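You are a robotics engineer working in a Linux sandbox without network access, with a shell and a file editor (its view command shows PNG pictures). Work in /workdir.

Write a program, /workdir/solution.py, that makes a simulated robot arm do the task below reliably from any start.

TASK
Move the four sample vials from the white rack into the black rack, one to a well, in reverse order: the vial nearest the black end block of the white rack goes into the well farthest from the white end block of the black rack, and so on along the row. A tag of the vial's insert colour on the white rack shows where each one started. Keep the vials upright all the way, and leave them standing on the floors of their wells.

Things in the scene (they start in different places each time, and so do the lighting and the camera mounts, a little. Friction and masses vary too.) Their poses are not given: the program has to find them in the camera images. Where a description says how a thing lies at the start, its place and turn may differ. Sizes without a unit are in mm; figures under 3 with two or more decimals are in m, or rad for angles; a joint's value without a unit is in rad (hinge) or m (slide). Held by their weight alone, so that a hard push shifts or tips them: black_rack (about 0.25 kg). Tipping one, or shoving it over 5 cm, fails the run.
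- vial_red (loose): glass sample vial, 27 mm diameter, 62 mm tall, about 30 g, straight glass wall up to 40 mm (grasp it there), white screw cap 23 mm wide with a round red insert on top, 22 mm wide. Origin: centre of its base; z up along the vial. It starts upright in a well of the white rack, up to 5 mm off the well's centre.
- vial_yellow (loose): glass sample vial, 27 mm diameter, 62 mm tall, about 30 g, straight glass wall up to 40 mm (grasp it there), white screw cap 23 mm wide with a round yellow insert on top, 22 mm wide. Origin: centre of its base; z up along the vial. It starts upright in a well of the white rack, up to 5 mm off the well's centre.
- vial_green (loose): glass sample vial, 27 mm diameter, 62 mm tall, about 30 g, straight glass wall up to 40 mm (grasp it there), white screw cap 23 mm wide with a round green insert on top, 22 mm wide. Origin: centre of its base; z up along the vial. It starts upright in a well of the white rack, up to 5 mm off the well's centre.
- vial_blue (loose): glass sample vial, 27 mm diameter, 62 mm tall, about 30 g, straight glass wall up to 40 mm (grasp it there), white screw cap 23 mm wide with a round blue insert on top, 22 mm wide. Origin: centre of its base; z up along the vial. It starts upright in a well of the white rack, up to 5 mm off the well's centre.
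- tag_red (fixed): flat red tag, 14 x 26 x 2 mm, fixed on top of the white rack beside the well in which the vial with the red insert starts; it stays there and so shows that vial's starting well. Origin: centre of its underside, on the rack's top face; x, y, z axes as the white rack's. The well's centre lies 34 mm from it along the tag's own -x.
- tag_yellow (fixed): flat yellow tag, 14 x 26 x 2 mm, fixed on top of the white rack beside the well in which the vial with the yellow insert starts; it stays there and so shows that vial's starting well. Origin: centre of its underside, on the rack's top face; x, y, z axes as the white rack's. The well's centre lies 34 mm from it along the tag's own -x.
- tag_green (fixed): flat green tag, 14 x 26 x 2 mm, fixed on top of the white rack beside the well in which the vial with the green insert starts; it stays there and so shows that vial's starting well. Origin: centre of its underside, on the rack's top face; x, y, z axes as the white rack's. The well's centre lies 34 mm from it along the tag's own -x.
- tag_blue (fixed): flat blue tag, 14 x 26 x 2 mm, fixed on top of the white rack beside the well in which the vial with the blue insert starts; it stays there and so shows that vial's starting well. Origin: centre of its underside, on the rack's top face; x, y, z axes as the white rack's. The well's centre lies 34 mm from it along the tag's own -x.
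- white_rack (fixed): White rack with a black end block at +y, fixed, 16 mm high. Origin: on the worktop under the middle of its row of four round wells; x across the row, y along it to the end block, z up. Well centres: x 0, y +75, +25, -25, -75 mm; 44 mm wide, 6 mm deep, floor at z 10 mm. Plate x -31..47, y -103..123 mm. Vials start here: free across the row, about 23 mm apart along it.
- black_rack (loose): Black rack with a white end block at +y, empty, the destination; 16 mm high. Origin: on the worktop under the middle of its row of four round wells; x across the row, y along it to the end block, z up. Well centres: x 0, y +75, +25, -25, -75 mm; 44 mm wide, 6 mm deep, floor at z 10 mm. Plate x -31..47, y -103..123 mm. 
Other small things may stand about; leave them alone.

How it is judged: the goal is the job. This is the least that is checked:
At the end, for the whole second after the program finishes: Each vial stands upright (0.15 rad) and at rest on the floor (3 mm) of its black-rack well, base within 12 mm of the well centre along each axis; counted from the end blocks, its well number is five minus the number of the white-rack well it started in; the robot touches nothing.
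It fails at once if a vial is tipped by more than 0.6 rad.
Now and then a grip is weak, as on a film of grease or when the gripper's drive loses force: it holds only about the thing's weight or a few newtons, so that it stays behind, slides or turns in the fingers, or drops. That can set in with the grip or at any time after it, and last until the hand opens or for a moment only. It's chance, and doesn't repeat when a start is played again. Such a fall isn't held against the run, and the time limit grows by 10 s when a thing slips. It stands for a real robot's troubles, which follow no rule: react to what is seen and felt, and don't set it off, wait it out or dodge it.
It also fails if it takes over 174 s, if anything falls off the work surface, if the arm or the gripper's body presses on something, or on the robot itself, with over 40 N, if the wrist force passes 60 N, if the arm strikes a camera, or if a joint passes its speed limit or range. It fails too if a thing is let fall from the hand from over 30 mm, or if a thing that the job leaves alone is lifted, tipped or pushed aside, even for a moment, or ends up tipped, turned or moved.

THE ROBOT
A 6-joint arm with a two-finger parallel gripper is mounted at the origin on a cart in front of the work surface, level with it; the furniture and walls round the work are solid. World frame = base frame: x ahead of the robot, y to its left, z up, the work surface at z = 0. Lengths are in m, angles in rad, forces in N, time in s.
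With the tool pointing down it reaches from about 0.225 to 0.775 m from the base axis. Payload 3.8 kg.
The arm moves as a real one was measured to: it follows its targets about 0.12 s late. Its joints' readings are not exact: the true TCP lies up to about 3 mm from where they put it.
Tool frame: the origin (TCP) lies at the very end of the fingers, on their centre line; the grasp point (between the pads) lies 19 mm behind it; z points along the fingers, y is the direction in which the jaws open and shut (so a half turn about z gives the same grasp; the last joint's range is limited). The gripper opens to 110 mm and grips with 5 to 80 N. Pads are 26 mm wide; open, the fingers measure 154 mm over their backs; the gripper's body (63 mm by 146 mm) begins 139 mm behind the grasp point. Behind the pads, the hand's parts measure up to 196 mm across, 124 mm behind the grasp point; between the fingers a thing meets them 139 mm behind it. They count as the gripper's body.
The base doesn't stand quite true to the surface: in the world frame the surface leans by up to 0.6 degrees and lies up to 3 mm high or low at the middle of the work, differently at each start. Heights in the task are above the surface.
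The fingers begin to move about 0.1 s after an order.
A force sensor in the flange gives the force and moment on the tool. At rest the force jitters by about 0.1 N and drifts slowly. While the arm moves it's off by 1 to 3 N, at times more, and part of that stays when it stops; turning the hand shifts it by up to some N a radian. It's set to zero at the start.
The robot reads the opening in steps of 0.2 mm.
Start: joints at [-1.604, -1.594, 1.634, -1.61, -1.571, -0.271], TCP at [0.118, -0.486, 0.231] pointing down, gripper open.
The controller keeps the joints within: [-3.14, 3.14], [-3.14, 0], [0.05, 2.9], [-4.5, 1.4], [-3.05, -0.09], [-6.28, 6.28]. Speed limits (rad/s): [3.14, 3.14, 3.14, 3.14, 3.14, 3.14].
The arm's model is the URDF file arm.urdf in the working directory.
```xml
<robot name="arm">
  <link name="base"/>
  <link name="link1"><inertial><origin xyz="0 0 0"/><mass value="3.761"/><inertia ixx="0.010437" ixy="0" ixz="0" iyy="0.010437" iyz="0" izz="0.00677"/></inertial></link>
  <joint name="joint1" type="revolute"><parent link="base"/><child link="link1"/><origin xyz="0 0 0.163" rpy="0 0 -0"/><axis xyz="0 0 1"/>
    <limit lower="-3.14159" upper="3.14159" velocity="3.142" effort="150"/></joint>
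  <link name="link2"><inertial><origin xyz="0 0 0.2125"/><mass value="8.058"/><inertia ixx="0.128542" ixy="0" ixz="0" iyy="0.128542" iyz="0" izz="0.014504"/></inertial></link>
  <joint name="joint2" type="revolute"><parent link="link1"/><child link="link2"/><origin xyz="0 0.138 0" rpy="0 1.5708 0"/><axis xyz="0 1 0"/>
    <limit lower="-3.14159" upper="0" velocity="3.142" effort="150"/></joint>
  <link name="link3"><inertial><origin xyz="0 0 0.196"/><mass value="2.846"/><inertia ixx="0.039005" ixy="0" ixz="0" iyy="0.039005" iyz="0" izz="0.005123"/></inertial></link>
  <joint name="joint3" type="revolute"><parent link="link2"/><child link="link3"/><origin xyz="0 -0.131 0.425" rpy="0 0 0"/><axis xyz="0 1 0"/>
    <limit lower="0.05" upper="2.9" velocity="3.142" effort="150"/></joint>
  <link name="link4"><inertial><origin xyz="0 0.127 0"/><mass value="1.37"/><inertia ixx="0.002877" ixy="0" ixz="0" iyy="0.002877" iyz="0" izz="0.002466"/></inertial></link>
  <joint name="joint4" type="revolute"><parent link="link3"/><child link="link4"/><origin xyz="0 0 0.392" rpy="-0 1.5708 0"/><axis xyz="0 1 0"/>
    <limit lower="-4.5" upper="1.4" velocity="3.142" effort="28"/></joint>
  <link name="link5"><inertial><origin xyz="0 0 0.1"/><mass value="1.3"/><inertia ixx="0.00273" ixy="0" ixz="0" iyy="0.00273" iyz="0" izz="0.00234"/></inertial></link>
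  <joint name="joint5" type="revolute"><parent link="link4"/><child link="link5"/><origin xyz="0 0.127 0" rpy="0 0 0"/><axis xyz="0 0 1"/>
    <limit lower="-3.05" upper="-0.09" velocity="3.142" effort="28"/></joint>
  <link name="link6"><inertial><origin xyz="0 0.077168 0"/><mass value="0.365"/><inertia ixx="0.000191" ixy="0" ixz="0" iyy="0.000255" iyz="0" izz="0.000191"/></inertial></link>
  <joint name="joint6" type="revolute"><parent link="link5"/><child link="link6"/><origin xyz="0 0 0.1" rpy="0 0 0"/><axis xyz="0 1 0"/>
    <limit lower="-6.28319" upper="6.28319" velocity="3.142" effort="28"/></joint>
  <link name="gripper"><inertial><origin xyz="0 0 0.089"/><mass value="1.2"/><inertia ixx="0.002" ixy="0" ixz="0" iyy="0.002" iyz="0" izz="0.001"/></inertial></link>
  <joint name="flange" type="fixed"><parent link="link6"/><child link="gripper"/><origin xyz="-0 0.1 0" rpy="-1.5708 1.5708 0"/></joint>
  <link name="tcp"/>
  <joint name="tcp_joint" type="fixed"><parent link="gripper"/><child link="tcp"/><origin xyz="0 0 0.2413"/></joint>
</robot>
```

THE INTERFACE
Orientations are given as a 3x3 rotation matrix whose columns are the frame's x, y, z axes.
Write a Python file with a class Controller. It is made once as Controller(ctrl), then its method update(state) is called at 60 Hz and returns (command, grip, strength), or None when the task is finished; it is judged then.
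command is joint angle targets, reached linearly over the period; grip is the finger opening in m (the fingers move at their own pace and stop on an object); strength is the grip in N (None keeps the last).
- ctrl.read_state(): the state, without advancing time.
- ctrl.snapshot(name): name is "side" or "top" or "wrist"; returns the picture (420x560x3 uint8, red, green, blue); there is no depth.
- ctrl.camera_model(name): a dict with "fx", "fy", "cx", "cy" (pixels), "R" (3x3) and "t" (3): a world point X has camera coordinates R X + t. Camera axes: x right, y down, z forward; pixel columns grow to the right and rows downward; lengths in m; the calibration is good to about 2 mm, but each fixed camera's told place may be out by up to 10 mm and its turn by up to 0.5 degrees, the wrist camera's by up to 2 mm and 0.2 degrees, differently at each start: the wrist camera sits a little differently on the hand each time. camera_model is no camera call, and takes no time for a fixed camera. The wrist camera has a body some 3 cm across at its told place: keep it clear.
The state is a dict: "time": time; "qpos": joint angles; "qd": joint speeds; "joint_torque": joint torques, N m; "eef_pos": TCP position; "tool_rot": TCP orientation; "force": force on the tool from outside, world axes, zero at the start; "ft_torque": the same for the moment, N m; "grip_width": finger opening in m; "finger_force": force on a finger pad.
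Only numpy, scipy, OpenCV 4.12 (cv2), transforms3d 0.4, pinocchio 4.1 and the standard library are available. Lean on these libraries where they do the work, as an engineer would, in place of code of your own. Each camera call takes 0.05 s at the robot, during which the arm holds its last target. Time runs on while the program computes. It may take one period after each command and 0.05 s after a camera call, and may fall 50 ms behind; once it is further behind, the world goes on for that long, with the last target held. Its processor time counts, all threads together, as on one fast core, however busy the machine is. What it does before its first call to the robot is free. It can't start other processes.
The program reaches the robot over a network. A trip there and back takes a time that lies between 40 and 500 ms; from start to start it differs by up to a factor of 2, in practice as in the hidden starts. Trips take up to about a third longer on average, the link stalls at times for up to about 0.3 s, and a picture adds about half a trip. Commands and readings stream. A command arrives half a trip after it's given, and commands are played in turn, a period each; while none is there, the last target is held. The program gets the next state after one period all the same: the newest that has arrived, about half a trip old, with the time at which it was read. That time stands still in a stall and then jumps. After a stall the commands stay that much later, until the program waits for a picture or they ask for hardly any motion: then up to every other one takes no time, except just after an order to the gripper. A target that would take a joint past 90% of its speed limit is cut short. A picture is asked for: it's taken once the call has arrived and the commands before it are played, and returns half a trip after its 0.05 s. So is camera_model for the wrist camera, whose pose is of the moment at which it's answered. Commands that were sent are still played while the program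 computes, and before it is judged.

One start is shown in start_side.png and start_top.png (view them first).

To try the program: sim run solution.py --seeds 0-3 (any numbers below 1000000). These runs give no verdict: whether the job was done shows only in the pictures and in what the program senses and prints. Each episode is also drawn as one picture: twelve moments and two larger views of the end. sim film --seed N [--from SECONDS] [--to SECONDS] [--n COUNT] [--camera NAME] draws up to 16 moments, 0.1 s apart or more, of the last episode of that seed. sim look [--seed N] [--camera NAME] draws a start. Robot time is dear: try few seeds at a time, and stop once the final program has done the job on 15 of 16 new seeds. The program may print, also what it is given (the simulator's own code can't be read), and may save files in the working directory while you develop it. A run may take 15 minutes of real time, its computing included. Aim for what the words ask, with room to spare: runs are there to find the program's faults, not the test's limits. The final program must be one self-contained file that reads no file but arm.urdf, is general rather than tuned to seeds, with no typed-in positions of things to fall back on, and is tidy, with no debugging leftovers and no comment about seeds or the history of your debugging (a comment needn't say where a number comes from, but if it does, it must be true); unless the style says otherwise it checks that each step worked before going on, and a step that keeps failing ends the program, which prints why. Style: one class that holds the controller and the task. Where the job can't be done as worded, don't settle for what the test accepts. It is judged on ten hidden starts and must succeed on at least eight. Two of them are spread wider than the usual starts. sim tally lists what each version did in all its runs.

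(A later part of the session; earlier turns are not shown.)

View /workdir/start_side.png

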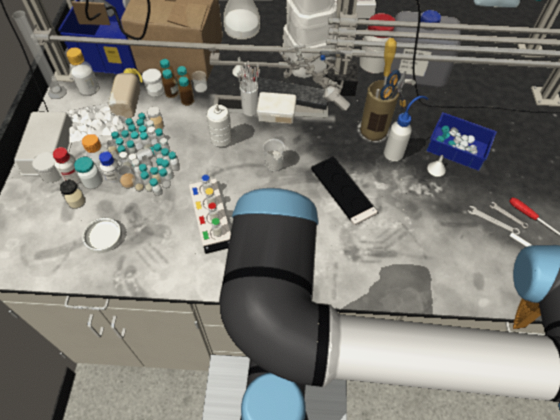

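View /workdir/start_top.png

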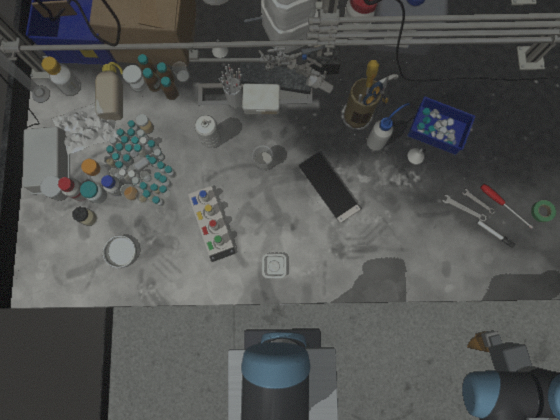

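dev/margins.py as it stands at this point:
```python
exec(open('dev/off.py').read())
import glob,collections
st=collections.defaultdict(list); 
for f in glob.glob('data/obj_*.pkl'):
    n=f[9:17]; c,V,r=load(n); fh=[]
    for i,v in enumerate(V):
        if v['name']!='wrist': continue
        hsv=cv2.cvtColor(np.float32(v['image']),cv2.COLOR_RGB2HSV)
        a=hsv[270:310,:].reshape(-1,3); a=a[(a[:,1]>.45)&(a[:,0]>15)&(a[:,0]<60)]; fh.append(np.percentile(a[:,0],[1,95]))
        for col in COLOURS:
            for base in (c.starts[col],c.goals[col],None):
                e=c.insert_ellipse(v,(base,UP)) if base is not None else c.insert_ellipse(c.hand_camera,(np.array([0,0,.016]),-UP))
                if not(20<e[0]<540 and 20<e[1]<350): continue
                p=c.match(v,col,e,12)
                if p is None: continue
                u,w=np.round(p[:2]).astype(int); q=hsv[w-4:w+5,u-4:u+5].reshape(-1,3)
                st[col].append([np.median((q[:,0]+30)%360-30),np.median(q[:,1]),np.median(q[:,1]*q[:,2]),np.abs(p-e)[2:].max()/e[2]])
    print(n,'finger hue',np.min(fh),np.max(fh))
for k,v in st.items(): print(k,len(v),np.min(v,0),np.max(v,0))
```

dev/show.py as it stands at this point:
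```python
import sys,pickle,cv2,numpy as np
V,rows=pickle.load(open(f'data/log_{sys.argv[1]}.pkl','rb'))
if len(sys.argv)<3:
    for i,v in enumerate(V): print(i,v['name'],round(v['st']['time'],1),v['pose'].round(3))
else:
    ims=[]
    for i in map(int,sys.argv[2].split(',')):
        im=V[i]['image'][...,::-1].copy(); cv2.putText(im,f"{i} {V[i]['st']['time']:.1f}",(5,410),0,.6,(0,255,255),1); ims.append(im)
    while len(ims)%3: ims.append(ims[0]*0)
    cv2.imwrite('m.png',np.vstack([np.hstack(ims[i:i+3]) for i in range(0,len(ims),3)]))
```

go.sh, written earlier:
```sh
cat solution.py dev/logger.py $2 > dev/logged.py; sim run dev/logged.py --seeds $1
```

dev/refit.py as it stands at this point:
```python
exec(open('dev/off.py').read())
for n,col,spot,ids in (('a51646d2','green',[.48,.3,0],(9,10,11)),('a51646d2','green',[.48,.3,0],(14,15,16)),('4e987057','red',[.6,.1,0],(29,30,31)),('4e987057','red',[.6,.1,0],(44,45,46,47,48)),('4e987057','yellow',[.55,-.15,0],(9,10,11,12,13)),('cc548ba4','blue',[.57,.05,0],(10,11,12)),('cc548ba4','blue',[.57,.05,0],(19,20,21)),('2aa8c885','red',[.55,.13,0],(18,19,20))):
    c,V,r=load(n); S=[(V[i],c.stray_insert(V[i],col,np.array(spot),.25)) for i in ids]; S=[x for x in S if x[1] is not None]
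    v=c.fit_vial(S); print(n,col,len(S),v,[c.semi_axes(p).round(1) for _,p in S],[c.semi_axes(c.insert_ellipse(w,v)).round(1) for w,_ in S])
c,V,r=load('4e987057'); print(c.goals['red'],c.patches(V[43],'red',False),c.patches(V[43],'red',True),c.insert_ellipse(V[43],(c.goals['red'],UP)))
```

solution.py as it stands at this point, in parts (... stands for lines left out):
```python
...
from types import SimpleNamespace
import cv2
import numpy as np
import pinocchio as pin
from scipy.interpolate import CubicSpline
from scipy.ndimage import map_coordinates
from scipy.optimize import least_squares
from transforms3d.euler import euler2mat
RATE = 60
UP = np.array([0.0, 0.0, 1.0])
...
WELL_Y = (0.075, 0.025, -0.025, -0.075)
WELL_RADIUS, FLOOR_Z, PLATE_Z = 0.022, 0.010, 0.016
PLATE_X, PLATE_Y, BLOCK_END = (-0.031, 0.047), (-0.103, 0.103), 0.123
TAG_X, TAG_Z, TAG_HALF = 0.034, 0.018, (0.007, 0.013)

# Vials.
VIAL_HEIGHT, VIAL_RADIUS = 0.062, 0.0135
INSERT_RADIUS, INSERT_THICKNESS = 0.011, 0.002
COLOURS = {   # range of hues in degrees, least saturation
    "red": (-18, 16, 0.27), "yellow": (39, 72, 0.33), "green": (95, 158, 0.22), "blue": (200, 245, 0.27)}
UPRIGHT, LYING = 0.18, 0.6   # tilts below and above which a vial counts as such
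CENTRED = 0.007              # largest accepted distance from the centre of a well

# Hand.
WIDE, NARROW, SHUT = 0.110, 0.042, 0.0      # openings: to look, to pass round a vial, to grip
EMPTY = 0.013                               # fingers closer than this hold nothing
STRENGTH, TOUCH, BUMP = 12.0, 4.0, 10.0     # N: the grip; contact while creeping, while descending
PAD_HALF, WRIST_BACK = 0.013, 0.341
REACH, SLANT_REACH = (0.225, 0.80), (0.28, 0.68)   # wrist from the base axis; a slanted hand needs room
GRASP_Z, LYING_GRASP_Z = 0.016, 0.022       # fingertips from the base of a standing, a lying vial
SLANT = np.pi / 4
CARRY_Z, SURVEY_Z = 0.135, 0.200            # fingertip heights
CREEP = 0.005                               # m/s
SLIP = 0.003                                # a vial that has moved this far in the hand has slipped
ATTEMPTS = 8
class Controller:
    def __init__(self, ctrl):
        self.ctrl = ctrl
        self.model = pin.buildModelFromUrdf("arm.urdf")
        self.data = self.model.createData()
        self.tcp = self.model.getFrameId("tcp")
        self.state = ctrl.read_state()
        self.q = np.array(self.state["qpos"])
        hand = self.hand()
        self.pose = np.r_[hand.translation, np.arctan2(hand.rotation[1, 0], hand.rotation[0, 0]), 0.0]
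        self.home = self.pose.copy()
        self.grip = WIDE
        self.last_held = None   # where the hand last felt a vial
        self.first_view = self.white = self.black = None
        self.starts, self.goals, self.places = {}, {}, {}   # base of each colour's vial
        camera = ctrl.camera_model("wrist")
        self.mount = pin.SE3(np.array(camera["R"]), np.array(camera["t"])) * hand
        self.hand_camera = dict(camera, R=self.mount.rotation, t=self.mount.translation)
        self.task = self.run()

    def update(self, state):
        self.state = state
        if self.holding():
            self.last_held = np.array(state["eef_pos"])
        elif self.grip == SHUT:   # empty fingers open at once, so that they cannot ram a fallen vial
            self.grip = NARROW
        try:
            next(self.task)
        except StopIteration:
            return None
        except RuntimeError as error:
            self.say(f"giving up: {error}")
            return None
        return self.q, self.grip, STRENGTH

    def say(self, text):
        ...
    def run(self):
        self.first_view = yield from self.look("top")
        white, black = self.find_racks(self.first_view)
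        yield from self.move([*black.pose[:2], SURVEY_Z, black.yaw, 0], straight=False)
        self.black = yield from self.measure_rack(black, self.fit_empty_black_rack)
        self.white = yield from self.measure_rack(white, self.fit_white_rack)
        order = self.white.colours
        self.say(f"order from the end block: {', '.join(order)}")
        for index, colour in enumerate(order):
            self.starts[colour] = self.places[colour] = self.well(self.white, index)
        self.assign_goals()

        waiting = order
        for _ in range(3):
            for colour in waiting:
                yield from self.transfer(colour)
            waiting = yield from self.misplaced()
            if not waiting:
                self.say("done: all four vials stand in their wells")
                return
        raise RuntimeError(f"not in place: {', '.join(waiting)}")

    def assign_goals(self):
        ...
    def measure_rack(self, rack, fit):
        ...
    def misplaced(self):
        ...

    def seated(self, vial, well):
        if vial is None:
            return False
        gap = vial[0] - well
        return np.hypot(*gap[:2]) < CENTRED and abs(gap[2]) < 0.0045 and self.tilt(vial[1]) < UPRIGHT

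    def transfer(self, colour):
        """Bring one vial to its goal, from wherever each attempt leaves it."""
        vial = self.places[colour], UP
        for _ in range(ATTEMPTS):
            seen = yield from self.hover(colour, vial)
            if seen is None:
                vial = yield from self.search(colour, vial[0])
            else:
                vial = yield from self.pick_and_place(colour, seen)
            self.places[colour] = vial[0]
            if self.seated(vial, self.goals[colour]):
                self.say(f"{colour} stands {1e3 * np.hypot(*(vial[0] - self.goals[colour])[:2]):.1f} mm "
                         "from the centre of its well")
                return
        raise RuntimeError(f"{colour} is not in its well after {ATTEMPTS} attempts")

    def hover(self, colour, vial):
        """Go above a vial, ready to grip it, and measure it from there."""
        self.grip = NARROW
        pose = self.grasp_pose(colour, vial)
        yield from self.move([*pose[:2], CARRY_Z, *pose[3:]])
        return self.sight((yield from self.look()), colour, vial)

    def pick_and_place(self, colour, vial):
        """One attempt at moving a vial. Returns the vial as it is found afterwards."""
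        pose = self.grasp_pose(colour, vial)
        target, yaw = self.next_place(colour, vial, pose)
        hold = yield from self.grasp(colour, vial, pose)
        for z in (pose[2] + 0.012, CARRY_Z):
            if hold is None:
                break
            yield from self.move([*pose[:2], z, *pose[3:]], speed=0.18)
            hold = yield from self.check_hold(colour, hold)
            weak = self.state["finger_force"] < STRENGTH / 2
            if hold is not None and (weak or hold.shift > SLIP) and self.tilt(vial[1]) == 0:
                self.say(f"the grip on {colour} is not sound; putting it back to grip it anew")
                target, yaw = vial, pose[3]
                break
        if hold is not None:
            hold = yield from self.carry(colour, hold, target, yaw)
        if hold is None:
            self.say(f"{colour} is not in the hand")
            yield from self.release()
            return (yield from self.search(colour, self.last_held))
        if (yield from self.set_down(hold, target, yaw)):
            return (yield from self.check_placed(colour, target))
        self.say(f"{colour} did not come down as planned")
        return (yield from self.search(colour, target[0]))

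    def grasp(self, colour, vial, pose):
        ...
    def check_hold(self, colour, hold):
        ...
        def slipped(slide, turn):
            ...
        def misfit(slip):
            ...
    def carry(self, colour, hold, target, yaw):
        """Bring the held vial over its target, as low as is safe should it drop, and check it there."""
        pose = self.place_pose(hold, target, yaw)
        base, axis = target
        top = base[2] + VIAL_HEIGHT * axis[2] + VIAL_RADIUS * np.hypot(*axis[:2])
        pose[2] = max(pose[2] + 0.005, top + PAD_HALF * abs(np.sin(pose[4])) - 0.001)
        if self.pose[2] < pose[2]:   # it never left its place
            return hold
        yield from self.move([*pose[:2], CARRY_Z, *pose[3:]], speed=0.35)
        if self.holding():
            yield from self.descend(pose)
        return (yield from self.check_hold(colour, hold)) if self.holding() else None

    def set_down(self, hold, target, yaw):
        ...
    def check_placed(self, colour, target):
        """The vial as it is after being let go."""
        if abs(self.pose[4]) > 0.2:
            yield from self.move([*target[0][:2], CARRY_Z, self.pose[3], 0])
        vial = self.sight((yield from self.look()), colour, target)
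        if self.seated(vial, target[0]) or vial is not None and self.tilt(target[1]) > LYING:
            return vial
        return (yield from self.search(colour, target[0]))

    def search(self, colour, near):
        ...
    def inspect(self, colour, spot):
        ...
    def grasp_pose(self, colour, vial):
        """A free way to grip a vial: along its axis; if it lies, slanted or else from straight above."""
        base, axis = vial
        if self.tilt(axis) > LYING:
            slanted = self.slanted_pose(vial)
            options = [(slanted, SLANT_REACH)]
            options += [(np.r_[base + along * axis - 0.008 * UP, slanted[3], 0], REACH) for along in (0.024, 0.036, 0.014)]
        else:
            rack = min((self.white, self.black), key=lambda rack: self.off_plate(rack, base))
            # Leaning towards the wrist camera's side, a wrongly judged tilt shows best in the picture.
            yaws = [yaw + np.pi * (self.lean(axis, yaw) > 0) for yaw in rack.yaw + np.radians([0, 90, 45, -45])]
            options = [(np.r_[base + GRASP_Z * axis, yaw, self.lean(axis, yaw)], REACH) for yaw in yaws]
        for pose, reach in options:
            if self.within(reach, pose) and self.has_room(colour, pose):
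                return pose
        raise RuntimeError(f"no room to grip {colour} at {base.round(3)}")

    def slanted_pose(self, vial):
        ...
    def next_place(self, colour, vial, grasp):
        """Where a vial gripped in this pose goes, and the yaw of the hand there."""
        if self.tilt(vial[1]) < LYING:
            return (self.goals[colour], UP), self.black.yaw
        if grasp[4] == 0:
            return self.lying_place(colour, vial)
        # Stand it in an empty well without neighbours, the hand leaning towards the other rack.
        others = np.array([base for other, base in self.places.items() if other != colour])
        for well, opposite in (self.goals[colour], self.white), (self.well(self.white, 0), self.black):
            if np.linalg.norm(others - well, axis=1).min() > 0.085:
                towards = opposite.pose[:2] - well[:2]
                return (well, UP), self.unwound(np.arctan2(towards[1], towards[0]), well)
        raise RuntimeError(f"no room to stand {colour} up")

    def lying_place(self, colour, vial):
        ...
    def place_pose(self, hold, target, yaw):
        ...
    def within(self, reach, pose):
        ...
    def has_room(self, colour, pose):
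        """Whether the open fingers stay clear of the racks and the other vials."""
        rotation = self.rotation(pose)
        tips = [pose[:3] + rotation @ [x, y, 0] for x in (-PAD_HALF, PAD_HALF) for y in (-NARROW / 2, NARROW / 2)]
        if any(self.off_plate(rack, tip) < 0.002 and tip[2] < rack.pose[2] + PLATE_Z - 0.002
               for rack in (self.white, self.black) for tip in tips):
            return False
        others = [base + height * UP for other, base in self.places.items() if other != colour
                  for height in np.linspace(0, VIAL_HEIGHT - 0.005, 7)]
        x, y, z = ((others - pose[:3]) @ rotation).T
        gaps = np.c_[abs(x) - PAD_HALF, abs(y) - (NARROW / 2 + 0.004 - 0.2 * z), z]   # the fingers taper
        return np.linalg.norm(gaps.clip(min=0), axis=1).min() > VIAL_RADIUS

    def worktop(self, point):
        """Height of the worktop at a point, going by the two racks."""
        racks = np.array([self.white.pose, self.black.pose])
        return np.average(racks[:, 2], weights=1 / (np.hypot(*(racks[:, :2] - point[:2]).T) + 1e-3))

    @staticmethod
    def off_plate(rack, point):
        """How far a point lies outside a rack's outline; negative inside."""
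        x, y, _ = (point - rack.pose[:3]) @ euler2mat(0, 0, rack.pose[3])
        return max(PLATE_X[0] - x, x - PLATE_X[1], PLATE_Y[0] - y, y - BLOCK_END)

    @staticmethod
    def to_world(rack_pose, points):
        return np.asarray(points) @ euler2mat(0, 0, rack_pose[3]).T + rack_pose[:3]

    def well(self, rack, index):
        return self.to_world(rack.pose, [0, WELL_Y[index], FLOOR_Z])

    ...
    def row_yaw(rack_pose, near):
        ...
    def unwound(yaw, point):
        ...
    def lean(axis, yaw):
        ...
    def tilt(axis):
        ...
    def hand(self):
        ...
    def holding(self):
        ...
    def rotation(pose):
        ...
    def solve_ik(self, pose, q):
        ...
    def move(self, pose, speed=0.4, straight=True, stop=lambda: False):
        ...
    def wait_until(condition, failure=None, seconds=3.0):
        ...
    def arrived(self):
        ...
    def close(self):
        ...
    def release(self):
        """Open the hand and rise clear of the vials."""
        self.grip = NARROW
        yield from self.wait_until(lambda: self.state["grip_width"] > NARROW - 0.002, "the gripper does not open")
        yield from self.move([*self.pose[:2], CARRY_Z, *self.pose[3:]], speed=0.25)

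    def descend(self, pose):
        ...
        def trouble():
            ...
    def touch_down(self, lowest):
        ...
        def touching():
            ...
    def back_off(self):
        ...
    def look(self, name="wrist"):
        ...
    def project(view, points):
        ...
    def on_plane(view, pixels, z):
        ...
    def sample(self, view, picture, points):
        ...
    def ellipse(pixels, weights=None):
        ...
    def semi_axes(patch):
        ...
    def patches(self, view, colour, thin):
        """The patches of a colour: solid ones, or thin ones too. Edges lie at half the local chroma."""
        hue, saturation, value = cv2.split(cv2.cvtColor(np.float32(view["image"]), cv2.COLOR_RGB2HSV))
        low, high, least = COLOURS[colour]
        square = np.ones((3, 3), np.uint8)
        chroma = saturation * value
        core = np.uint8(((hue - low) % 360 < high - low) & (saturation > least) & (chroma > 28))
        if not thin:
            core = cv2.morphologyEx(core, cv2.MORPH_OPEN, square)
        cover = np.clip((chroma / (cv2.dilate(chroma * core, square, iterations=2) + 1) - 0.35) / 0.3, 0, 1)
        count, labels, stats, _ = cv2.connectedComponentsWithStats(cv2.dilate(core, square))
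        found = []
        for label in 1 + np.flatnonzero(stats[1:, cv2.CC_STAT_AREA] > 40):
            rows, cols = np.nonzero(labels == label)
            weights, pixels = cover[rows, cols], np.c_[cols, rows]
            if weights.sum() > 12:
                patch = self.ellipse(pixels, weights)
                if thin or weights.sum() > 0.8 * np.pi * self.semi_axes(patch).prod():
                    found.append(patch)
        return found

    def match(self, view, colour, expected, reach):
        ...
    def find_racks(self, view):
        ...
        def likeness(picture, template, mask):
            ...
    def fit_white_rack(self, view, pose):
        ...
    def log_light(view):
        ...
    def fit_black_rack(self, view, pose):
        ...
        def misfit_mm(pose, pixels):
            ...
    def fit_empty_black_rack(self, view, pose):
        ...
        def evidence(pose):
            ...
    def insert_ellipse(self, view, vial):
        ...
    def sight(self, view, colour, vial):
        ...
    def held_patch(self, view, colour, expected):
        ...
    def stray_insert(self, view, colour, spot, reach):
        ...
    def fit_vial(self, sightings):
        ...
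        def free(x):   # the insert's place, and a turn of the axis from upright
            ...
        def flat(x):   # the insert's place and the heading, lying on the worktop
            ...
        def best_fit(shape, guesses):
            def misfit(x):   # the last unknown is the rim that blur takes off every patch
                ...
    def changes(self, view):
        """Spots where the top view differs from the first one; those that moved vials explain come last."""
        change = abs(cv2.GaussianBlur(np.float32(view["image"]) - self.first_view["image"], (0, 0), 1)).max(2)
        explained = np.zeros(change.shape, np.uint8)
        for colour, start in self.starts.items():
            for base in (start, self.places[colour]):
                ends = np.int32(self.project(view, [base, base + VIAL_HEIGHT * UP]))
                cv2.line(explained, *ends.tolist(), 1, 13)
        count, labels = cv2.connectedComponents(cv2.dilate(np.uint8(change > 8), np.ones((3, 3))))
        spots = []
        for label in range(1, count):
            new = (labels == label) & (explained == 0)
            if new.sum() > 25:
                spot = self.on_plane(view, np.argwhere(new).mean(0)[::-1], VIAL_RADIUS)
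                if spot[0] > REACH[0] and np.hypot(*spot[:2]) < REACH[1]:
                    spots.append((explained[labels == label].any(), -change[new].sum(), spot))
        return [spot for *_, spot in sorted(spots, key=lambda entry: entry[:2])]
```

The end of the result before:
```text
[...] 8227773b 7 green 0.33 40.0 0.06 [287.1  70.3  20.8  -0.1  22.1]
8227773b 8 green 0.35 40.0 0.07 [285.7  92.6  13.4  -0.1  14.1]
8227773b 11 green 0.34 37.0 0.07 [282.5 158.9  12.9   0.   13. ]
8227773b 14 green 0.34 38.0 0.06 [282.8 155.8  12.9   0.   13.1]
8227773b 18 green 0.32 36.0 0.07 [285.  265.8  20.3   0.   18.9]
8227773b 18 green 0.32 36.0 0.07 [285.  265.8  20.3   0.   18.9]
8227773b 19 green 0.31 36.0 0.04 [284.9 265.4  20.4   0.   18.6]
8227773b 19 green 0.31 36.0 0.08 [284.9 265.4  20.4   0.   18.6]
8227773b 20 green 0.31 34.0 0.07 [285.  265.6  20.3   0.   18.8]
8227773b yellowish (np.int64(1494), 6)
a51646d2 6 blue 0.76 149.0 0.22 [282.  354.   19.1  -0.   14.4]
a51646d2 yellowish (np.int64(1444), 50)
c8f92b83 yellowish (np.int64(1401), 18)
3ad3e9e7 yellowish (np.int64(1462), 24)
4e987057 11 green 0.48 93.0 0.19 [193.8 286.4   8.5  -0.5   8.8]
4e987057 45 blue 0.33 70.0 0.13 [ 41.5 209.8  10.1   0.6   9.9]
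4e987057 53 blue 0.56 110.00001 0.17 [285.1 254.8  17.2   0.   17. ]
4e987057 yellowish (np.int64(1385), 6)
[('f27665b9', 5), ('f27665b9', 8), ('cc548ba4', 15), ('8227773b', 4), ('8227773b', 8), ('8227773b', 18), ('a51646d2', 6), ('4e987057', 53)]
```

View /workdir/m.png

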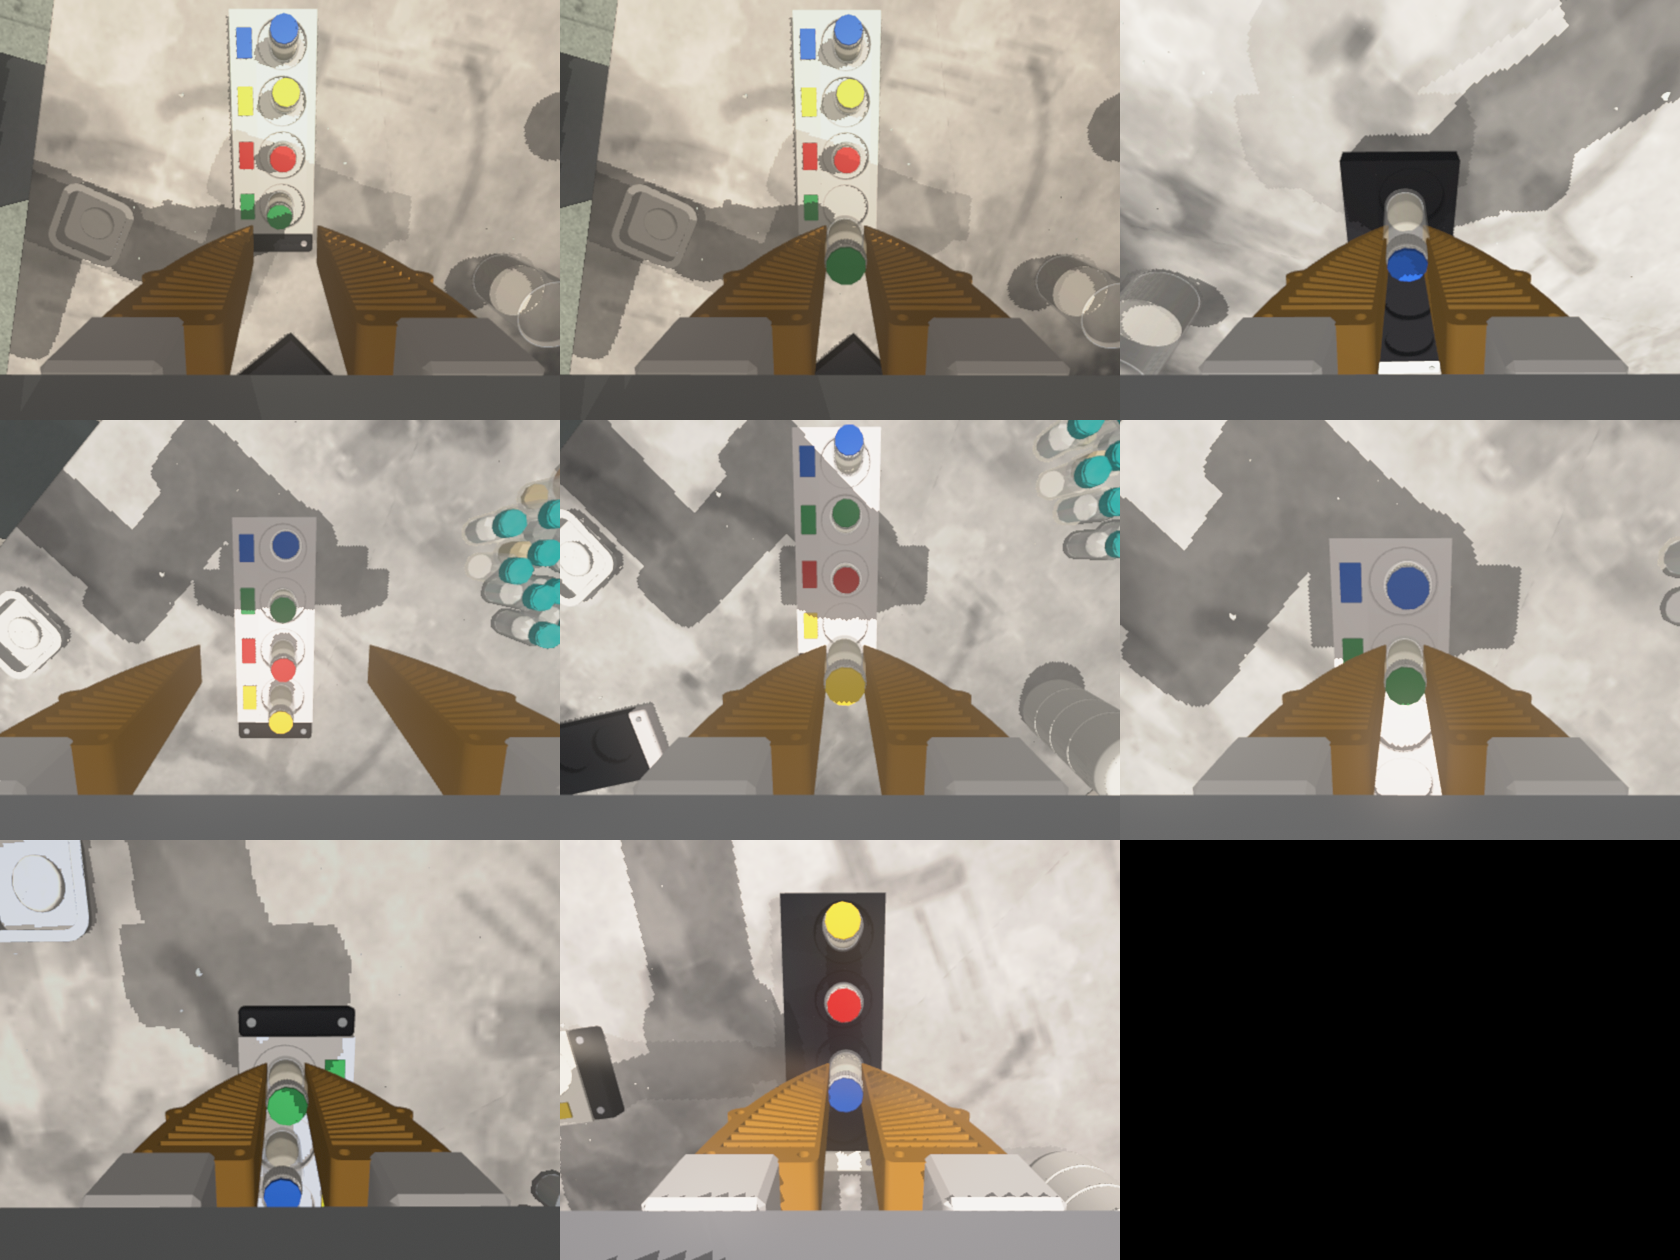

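```bash
cd /workdir; python3 - <<'E'
exec(open('dev/ed.py').read())
rep('''COLOURS = {   # range of hues in degrees, least saturation
    "red": (-18, 16, 0.27), "yellow": (39, 72, 0.33), "green": (95, 158, 0.22), "blue": (200, 245, 0.27)}
''','''COLOURS = {   # range of hues in degrees, least saturation, least chroma
    "red": (-18, 16, 0.28, 34),
    "yellow": (39, 72, 0.32, 45),
    "green": (92, 152, 0.15, 16),
    "blue": (200, 245, 0.20, 22),
}
''')
rep('low, high, least = COLOURS','low, high, least_saturation, least_chroma = COLOURS')
rep('(saturation > least) & (chroma > 28))','(saturation > least_saturation) & (chroma > least_chroma))')
save()
E
python3 dev/margins.py | tail -4; python3 dev/refit.py | cut -c1-110 | head -8; sh dev/go.sh 108 dev/drop2.py
```

```text
red 164 [ 0.      0.4343 61.      0.0132] [  6.9767   0.801  185.       0.1395]
yellow 176 [43.6956  0.4623 84.      0.013 ] [ 62.2059   0.7383 171.       0.1284]
green 148 [114.       0.2542  30.       0.0199] [136.0305   0.6383 136.       0.1757]
blue 169 [210.7438   0.3318  39.       0.0052] [227.5472   0.7725 167.       0.2162]
a51646d2 green 3 (array([0.4727, 0.3653, 0.0116]), array([ 0.0288, -0.9996,  0.    ])) [array([3.8, 9.2]), arr
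a51646d2 green 3 (array([0.4749, 0.3668, 0.0116]), array([ 0.0083, -1.    ,  0.    ])) [array([1.3, 9. ]), arr
4e987057 red 3 (array([0.5705, 0.0786, 0.0309]), array([-0.9243, -0.3816,  0.0009])) [array([ 1.7, 10.9]), arr
4e987057 red 5 (array([0.5876, 0.0972, 0.0129]), array([0., 0., 1.])) [array([10.8, 11.2]), array([10.8, 11.5]
4e987057 yellow 4 (array([ 0.5557, -0.1474,  0.0104]), array([0., 0., 1.])) [array([10.8, 11. ]), array([10.4,
cc548ba4 blue 3 (array([0.5713, 0.0523, 0.0092]), array([0., 0., 1.])) [array([10.7, 10.9]), array([10.6, 11.2
cc548ba4 blue 3 (array([0.5566, 0.0358, 0.0194]), array([0.6997, 0.6883, 0.1915])) [array([ 1.4, 10.3]), array
2aa8c885 red 3 (array([0.5282, 0.1265, 0.0122]), array([0.7834, 0.6215, 0.    ])) [array([ 1.4, 10. ]), array(
seed 108: ran (30.71 s, 1.07 s of it while the program computed)
  peaks (forces smoothed over 0.04 s; joint_speed as a share of its limit): {'wrist_N': 1.74, 'joint_speed': 0.57}
  printed:
    [  9.8 s] order from the end block: red, blue, green, yellow
    [ 15.3 s] INDUCED
    [ 16.2 s] red is not in the hand
    [ 29.3 s] giving up: red cannot be found
    LOG data/log_fcdb307b.pkl
seed 108 drawn, picture: /workdir/pics/film_17_108.png
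1 run
```

```bash
cd /workdir; python3 dev/show.py fcdb307b; python3 dev/show.py fcdb307b 0,8,9,10,11,12
```

View /workdir/m.png

```text
0 top 0.6 [ 0.118 -0.486  0.231  1.809  0.   ]
1 wrist 4.4 [ 0.464 -0.296  0.2    0.942  0.   ]
2 wrist 5.7 [ 0.467 -0.287  0.135  0.917  0.   ]
3 wrist 8.4 [0.528 0.12  0.2   0.628 0.   ]
4 wrist 9.8 [0.53  0.132 0.135 0.646 0.   ]
5 wrist 11.2 [0.59  0.177 0.135 0.645 0.   ]
6 wrist 13.5 [0.593 0.176 0.029 0.645 0.   ]
7 wrist 14.5 [0.593 0.176 0.041 0.645 0.   ]
8 wrist 16.2 [0.593 0.176 0.135 0.645 0.   ]
9 wrist 19.1 [0.648 0.217 0.2   0.645 0.   ]
10 wrist 20.6 [0.727 0.277 0.2   0.645 0.   ]
11 top 24.4 [ 0.118 -0.486  0.231  1.809  0.   ]
12 wrist 27.8 [0.586 0.217 0.2   1.809 0.   ]
13 wrist 29.3 [0.563 0.315 0.2   1.809 0.   ]
```

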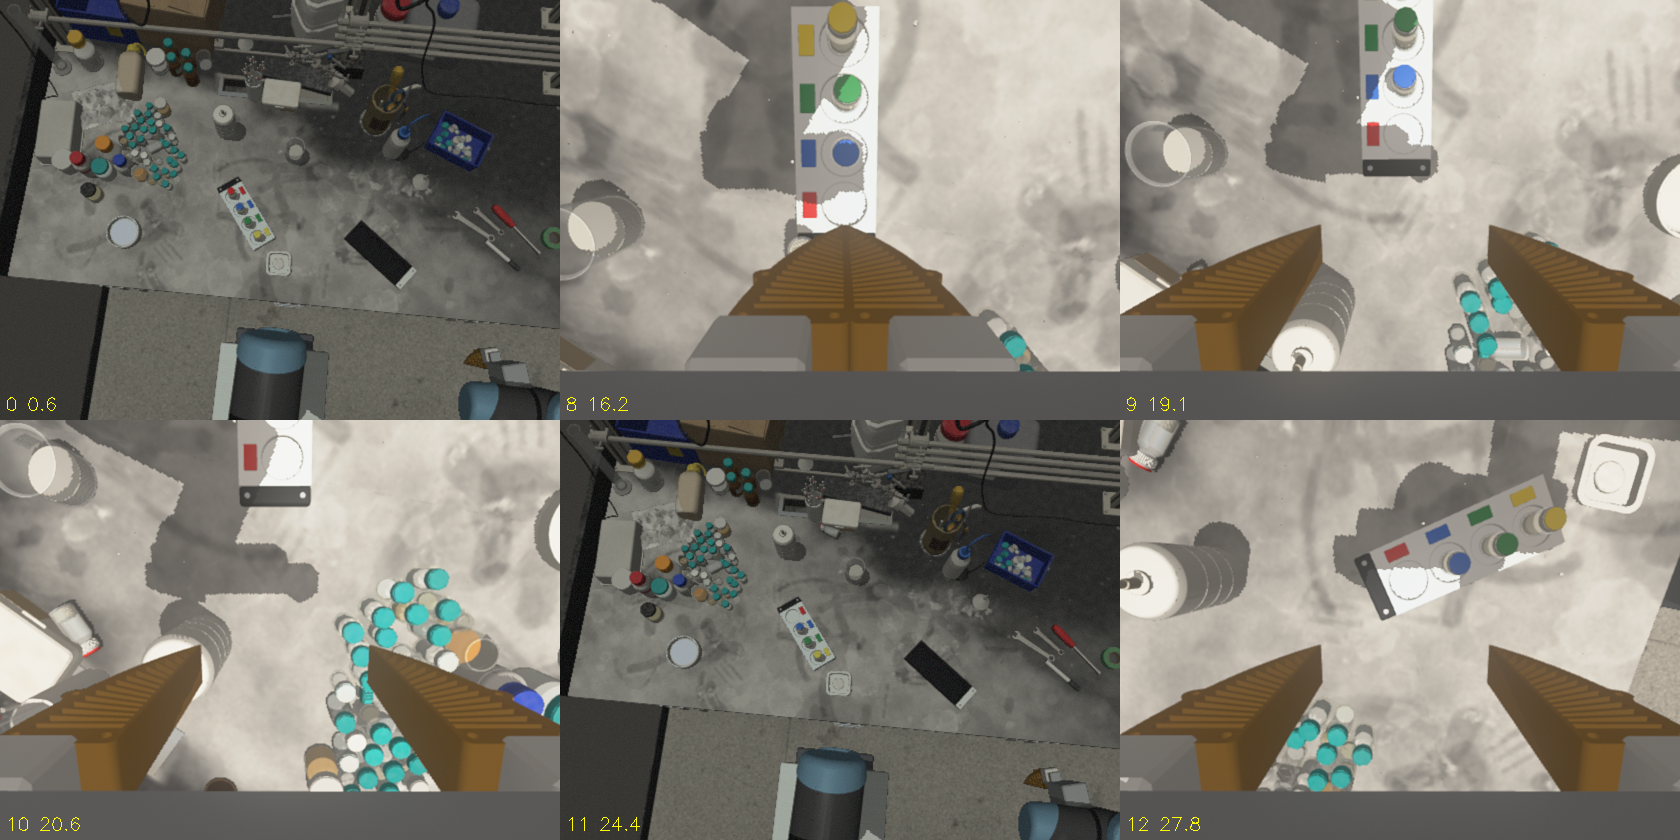

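```bash
cd /workdir; sed -i 's/self.tilt(vial\[1\]) == 0:/self.tilt(vial[1]) < UPRIGHT:/' solution.py; sed 's/n={0:.*/n={0:12*(b<0 and p[2]<.073), 1:7*(w>.03), 2:6*(w<0 and p[2]>.05), 3:12*(b<0 and s.pose[2]<.12 and p[2]>.1)}[s.cur]/' dev/drop2.py > dev/drop3.py; sh dev/go.sh 108 dev/drop3.py
```

```text
seed 108: ran (130.02 s, 1.68 s of it while the program computed)
  peaks (forces smoothed over 0.04 s; joint_speed as a share of its limit): {'wrist_N': 23.14, 'joint_speed': 0.7}
  printed:
    [  9.4 s] order from the end block: red, blue, green, yellow
    [ 19.0 s] INDUCED
    [ 21.6 s] red did not come down as planned
    [ 30.5 s] found red at [ 0.518 -0.229  0.011], tilted 0.00 rad
    [ 30.5 s] red stands 5.6 mm from the centre of its well
    [ 39.8 s] INDUCED
    [ 40.8 s] blue is not in the hand
    [ 54.3 s] found blue at [ 0.785 -0.069  0.015], tilted 1.57 rad
    [ 60.1 s]    touch False -5.1
    [ 70.1 s]    touch True -0.1
    [ 78.8 s]    touch False -5.0
    [ 93.5 s]    touch False -5.1
    [112.1 s]    touch True -0.1
    [114.2 s] blue stands 1.0 mm from the centre of its well
    [120.7 s] INDUCED
    [121.8 s] green is not in the hand
    [128.3 s] found green at [0.504 0.092 0.03 ], tilted 1.52 rad
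    [128.3 s] giving up: no room to grip green at [0.504 0.092 0.03 ]
    LOG data/log_fcdb307b.pkl
seed 108 drawn, picture: /workdir/pics/film_18_108.png
1 run
```

```bash
cd /workdir; python3 dev/show.py fcdb307b | sed -n '19,60p'; N=$(python3 dev/show.py fcdb307b | wc -l); python3 dev/show.py fcdb307b 21,24,26,30,$((N-3)),$((N-1)); sim film --seed 108 --from 54 --to 96 --n 16 --camera side
```

View /workdir/m.png

```text
18 wrist 38.5 [0.548 0.145 0.135 0.645 0.   ]
19 wrist 43.7 [ 0.543 -0.096  0.2    0.918  0.   ]
20 wrist 45.1 [ 0.604 -0.016  0.2    0.918  0.   ]
21 top 48.0 [ 0.118 -0.486  0.231  1.809  0.   ]
22 wrist 50.8 [ 0.744 -0.237  0.2    1.175  0.   ]
23 wrist 52.7 [0.78  0.017 0.2   1.175 0.   ]
24 wrist 54.3 [ 0.74  -0.105  0.2    1.175  0.   ]
25 wrist 56.2 [ 0.793 -0.092  0.135  1.902  0.   ]
26 wrist 61.0 [ 0.791 -0.092  0.007  1.902  0.   ]
27 wrist 62.1 [ 0.791 -0.092  0.019  1.902  0.   ]
28 wrist 64.0 [ 0.791 -0.092  0.135  1.902  0.   ]
29 wrist 67.6 [ 0.801 -0.1    0.027 -0.073 -0.   ]
30 wrist 72.5 [ 0.801 -0.1    0.135 -0.073 -0.   ]
31 wrist 74.9 [ 0.803 -0.1    0.135 -0.073 -0.785]
32 wrist 79.7 [ 0.805 -0.101  0.015 -0.073 -0.785]
33 wrist 80.8 [ 0.805 -0.101  0.027 -0.073 -0.785]
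34 wrist 82.6 [ 0.805 -0.101  0.135 -0.073 -0.785]
35 wrist 90.1 [0.59  0.177 0.083 4.453 0.785]
36 wrist 96.2 [0.59  0.177 0.135 4.453 0.   ]
37 wrist 100.2 [0.588 0.171 0.135 0.645 0.   ]
38 wrist 102.4 [0.591 0.175 0.029 0.645 0.   ]
39 wrist 103.5 [0.591 0.175 0.041 0.645 0.   ]
40 wrist 105.2 [0.591 0.175 0.135 0.645 0.   ]
41 wrist 109.3 [ 0.483 -0.266  0.071  0.918 -0.   ]
42 wrist 114.2 [ 0.483 -0.266  0.135  0.918 -0.   ]
43 wrist 116.7 [0.51  0.117 0.135 0.645 0.   ]
44 wrist 119.0 [0.507 0.117 0.029 0.645 0.   ]
45 wrist 120.0 [0.507 0.117 0.041 0.645 0.   ]
46 wrist 121.8 [0.507 0.117 0.135 0.645 0.   ]
47 wrist 124.6 [0.562 0.158 0.2   0.645 0.   ]
48 wrist 126.5 [ 0.534 -0.025  0.2    0.645  0.   ]
49 wrist 128.3 [0.561 0.171 0.2   0.645 0.   ]
picture: /workdir/pics/part_5_108.png
```

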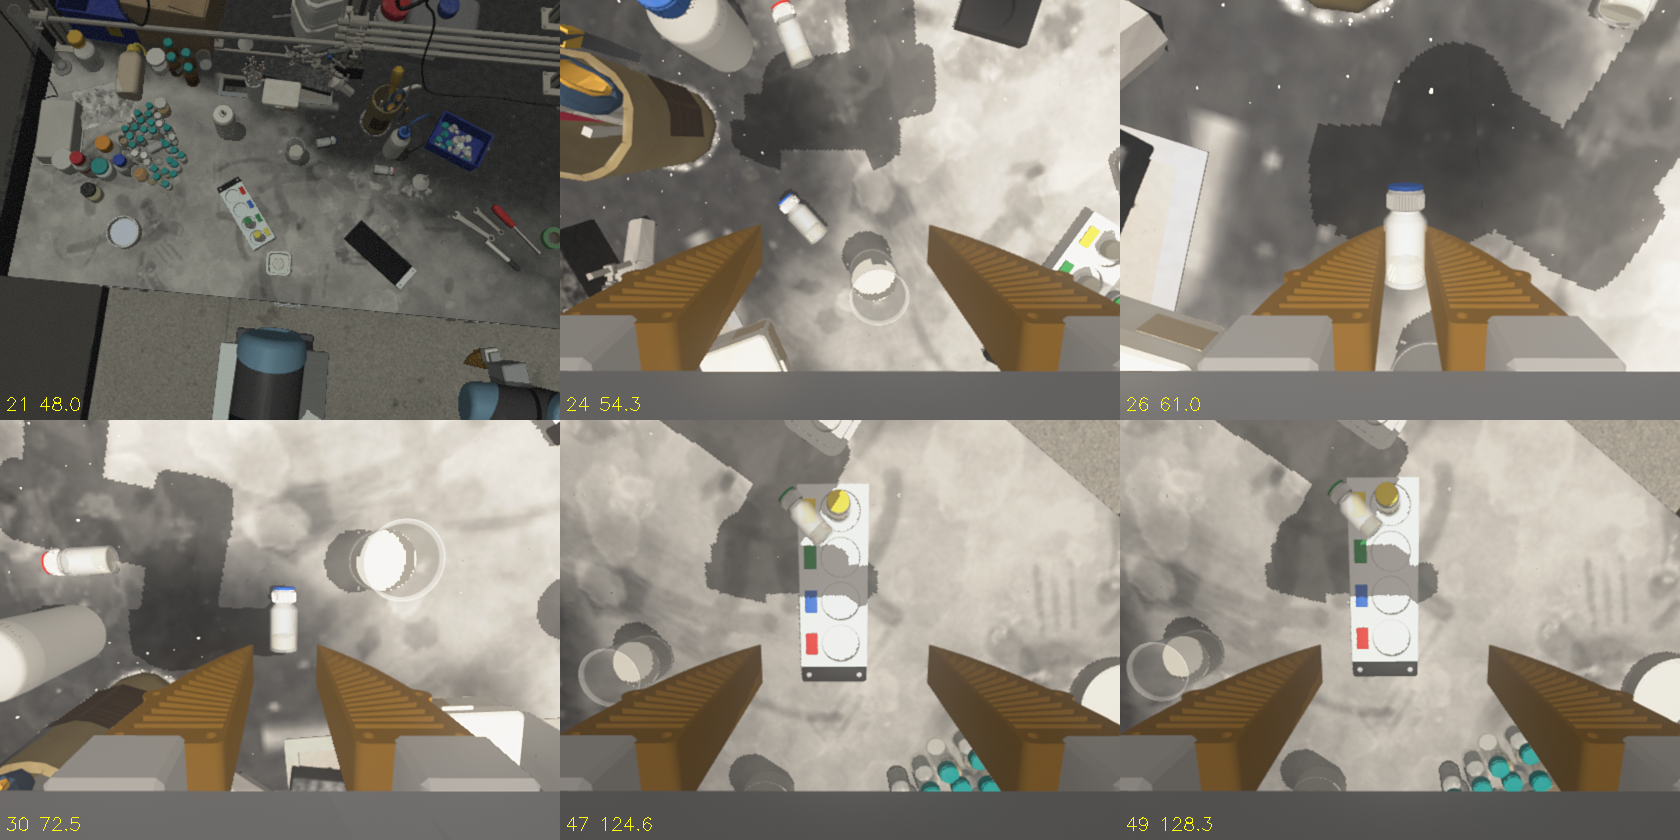

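```bash
cd /workdir; python3 - <<'E'
exec(open('dev/ed.py').read())
rep('''        self.starts, self.goals, self.places = {}, {}, {}   # base of each colour's vial
''','''        self.starts, self.goals, self.vials = {}, {}, {}   # by colour: first well, last well, vial as last seen
''')
rep('''            self.starts[colour] = self.places[colour] = self.well(self.white, index)
''','''            self.starts[colour] = self.well(self.white, index)
            self.vials[colour] = self.starts[colour], UP
''')
sub('transfer','''
    def transfer(self, colour):
        """Bring one vial to its goal, from wherever each attempt leaves it, unless it is boxed in."""
        for _ in range(ATTEMPTS):
            vial = self.vials[colour]
            pose = self.grasp_pose(colour, vial)
            if pose is None:
                self.say(f"no room to grip {colour} for now")
                return
            self.grip = NARROW
            yield from self.travel(pose)
            seen = self.sight((yield from self.look()), colour, vial)
            if seen is None:
                vial = yield from self.search(colour, vial[0])
            else:
                pose[:3] += seen[0] - vial[0]
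                vial = (yield from self.pick_and_place(colour, seen, pose)) if self.has_room(colour, pose) else seen
            self.vials[colour] = vial
            if self.seated(vial, self.goals[colour]):
                self.say(f"{colour} stands {1e3 * np.hypot(*(vial[0] - self.goals[colour])[:2]):.1f} mm "
                         "from the centre of its well")
                return
        raise RuntimeError(f"{colour} is not in its well after {ATTEMPTS} attempts")
''')
sub('hover','')
rep('''    def pick_and_place(self, colour, vial):
        """One attempt at moving a vial. Returns the vial as it is found afterwards."""
        pose = self.grasp_pose(colour, vial)
''','''    def pick_and_place(self, colour, vial, pose):
        """One attempt at moving a vial, gripped in a given pose. Returns the vial as found afterwards."""
''')
rep('''        raise RuntimeError(f"no room to grip {colour} at {base.round(3)}")
''','''        return None
''')
rep('''        others = np.array([base for other, base in self.places.items() if other != colour])
''','''        others = self.other_vials(colour)
''')
rep('np.linalg.norm(others - well, axis=1).min() > 0.085','np.linalg.norm((others - well)[:, :2], axis=1).min() > 0.085')
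rep('''        others = [base + height * UP for other, base in self.places.items() if other != colour
                  for height in np.linspace(0, VIAL_HEIGHT - 0.005, 7)]
        x, y, z = ((others - pose[:3]) @ rotation).T
''','''        x, y, z = ((self.other_vials(colour) - pose[:3]) @ rotation).T
''')
rep('''    def worktop(self''','''    def other_vials(self, colour):
        """Points along the axes of all vials but one."""
        return np.array([base + along * axis for other, (base, axis) in self.vials.items() if other != colour
                         for along in np.linspace(0, VIAL_HEIGHT - 0.005, 7)])

    def worktop(self''')
rep('''            for base in (start, self.places[colour]):
                ends = np.int32(self.project(view, [base, base + VIAL_HEIGHT * UP]))
''','''            for base, axis in (start, UP), self.vials[colour]:
                ends = np.int32(self.project(view, [base, base + VIAL_HEIGHT * axis]))
''')
rep('''        yield from self.move([*pose[:2], CARRY_Z, *pose[3:]], speed=0.35)
''','''        yield from self.travel(pose, speed=0.35)
''')
rep('''            yield from self.move([*target[0][:2], CARRY_Z, self.pose[3], 0])
''','''            yield from self.travel([*target[0], self.pose[3], 0])
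''')
rep('''        yield from self.move([*self.pose[:2], CARRY_Z, *self.pose[3:]], speed=0.25)
''','''        yield from self.travel(self.pose, speed=0.25)
''')
rep('''    @staticmethod
    def wait_until''','''    def travel(self, pose, speed=0.4):
        """Go to carrying height above a pose."""
        yield from self.move([*pose[:2], CARRY_Z, *pose[3:]], speed)

    @staticmethod
    def wait_until''')
s=re.sub(r'\n\n\n+(    def )',r'\n\n\1',s)
save()
E
sed -i "s/'places'/'vials'/" dev/logger.py; python3 -m pyflakes solution.py 2>/dev/null; grep -n places solution.py; python3 - <<'E'
exec(open('dev/off.py').read())
c,V,r=load('2aa8c885')
print(r[(r[:,0]>16.9)&(r[:,0]<17.9)][::2][:,[0,3,7,8]].T)
print(r[(r[:,0]>25)&(r[:,0]<26.9)][::3][:,[0,3,7,8]].T)
E
sh dev/go.sh 110-115 | grep -v drawn
```

```text
318:        """Look for a vial's insert round a spot and measure the vial from several places; else None."""
[[16.9083 16.9333 16.9667 17.     17.0333 17.0667 17.1    17.15   17.1667 17.2    17.2333 17.2667 17.3083 17.35   17.3833 17.4083 17.4417 17.8833]
 [ 0.0253  0.0253  0.0253  0.0253  0.0253  0.0253  0.0253  0.0253  0.0254  0.0257  0.0266  0.0279  0.0302  0.0326  0.0343  0.0353  0.0362  0.0373]
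 [ 0.0242  0.0242  0.0242  0.0242  0.0242  0.0242  0.0242  0.0242  0.0242  0.0242  0.0242  0.0242  0.0242  0.0242  0.0242  0.0242  0.0242  0.0233]
 [14.9928 14.9928 14.9928 14.9928 14.9929 14.9929 14.9928 14.9916 14.9916 14.9916 14.9916 14.9915 14.9916 14.9917 14.9916 14.9916 14.9916 14.9977]]
[[25.0083 25.0667 25.1    25.1667 25.2    25.65   25.7167 25.7583 25.8083 25.8417 25.9167 25.9583 26.0167 26.0667 26.1167 26.1667 26.2167 26.6417 26.6833
  26.7167 26.7917 26.8333 26.8917]
 [ 0.0253  0.0253  0.0253  0.0253  0.0253  0.0253  0.0253  0.0253  0.0252  0.0253  0.0253  0.0254  0.0264  0.0284  0.0312  0.034   0.0357  0.0372  0.0372
   0.0373  0.0372  0.0372  0.0372]
 [ 0.0238  0.0238  0.0238  0.0255  0.0257  0.0257  0.0257  0.0257  0.0257  0.0257  0.0257  0.0257  0.0257  0.0257  0.0255  0.0255  0.0253  0.0227  0.0227
   0.0227  0.0227  0.0227  0.0227]
 [14.9941 14.9942 14.9941  2.5716  2.0079  1.8254  1.8254  1.8254  1.8254  1.8254  1.8251  1.8248  1.8237  1.824   1.8244  1.8254  1.8256 14.9992 14.9993
  14.9993 14.9993 14.9993 14.9993]]
seed 110: ran (81.44 s, 0.79 s of it while the program computed)
  peaks (forces smoothed over 0.04 s; joint_speed as a share of its limit): {'wrist_N': 17.06, 'joint_speed': 0.59}
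  printed:
    [ 11.9 s] order from the end block: red, yellow, green, blue
    [ 24.9 s]    touch True 2.0
    [ 27.0 s] red stands 0.7 mm from the centre of its well
    [ 41.4 s]    touch True 1.7
    [ 43.5 s] yellow stands 0.6 mm from the centre of its well
    [ 58.5 s]    touch True 1.2
    [ 60.6 s] green stands 0.5 mm from the centre of its well
    [ 76.2 s]    touch True 0.9
    [ 78.5 s] blue stands 0.1 mm from the centre of its well
    [ 80.0 s] done: all four vials stand in their wells
    LOG data/log_79345e39.pkl
seed 111: ran (72.19 s, 0.75 s of it while the program computed)
  peaks (forces smoothed over 0.04 s; joint_speed as a share of its limit): {'wrist_N': 12.0, 'joint_speed': 0.7}
  printed:
    [ 10.3 s] order from the end block: green, yellow, blue, red
    [ 21.4 s]    touch True 0.4
    [ 23.1 s] green stands 0.4 mm from the centre of its well
    [ 34.8 s]    touch True 0.5
    [ 36.6 s] yellow stands 0.5 mm from the centre of its well
    [ 48.5 s]    touch True 0.6
    [ 50.3 s] blue stands 0.1 mm from the centre of its well
    [ 55.2 s] red has slid 12 mm and turned 0.00 rad in the fingers
    [ 55.2 s] the grip on red is not sound; putting it back to grip it anew
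    [ 67.8 s]    touch True 0.8
    [ 69.6 s] red stands 0.4 mm from the centre of its well
    [ 70.8 s] done: all four vials stand in their wells
    LOG data/log_6a54eb15.pkl
seed 112: ran (82.35 s, 0.92 s of it while the program computed)
  peaks (forces smoothed over 0.04 s; joint_speed as a share of its limit): {'wrist_N': 16.46, 'joint_speed': 0.69}
  printed:
    [ 10.0 s] order from the end block: green, blue, red, yellow
    [ 22.8 s]    touch True 0.2
    [ 24.7 s] green stands 0.2 mm from the centre of its well
    [ 30.7 s] blue has slid 12 mm and turned 0.00 rad in the fingers
    [ 30.7 s] the grip on blue is not sound; putting it back to grip it anew
    [ 44.9 s]    touch True 0.8
    [ 46.8 s] blue stands 0.5 mm from the centre of its well
    [ 61.1 s]    touch True 1.4
    [ 63.0 s] red stands 0.4 mm from the centre of its well
    [ 77.6 s]    touch True 1.9
    [ 79.6 s] yellow stands 0.6 mm from the centre of its well
    [ 80.9 s] done: all four vials stand in their wells
    LOG data/log_2250da26.pkl
seed 113: ran (74.81 s, 0.74 s of it while the program computed)
  peaks (forces smoothed over 0.04 s; joint_speed as a share of its limit): {'wrist_N': 16.97, 'joint_speed': 0.69}
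  printed:
    [  9.7 s] order from the end block: yellow, green, blue, red
    [ 21.4 s]    touch True 1.6
    [ 23.3 s] yellow stands 0.9 mm from the centre of its well
    [ 35.9 s]    touch True 1.6
    [ 37.8 s] green stands 1.1 mm from the centre of its well
    [ 42.9 s] blue has slid 14 mm and turned 0.00 rad in the fingers
    [ 42.9 s] the grip on blue is not sound; putting it back to grip it anew
    [ 56.2 s]    touch True 1.7
    [ 58.1 s] blue stands 1.3 mm from the centre of its well
    [ 70.2 s]    touch True 1.8
    [ 72.1 s] red stands 0.9 mm from the centre of its well
    [ 73.4 s] done: all four vials stand in their wells
    LOG data/log_c035a865.pkl
seed 114: ran (68.15 s, 0.7 s of it while the program computed)
  peaks (forces smoothed over 0.04 s; joint_speed as a share of its limit): {'wrist_N': 13.0, 'joint_speed': 0.68}
  printed:
    [ 10.2 s] order from the end block: green, yellow, blue, red
    [ 21.1 s]    touch True 3.2
    [ 23.0 s] green stands 1.9 mm from the centre of its well
    [ 35.2 s]    touch True 2.4
    [ 37.2 s] yellow stands 2.2 mm from the centre of its well
    [ 49.1 s]    touch True 1.7
    [ 51.0 s] blue stands 1.6 mm from the centre of its well
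    [ 63.5 s]    touch True 1.0
    [ 65.4 s] red stands 1.4 mm from the centre of its well
    [ 66.7 s] done: all four vials stand in their wells
    LOG data/log_bd054140.pkl
seed 115: ran (92.07 s, 0.81 s of it while the program computed)
  peaks (forces smoothed over 0.04 s; joint_speed as a share of its limit): {'wrist_N': 18.28, 'joint_speed': 0.38}
  printed:
    [ 11.7 s] order from the end block: blue, yellow, red, green
    [ 18.6 s] blue has slid 4 mm and turned 0.00 rad in the fingers
    [ 18.6 s] the grip on blue is not sound; putting it back to grip it anew
    [ 20.6 s] blue has slid 4 mm and turned 0.00 rad in the fingers
    [ 23.7 s]    touch True -0.2
    [ 38.1 s]    touch True 3.8
    [ 40.3 s] blue stands 1.0 mm from the centre of its well
    [ 54.1 s]    touch True 1.8
    [ 56.2 s] yellow stands 1.1 mm from the centre of its well
    [ 70.4 s]    touch True 1.8
    [ 72.5 s] red stands 1.3 mm from the centre of its well
    [ 86.9 s]    touch True 1.6
    [ 89.1 s] green stands 1.3 mm from the centre of its well
    [ 90.6 s] done: all four vials stand in their wells
    LOG data/log_96e45741.pkl
6 run
```

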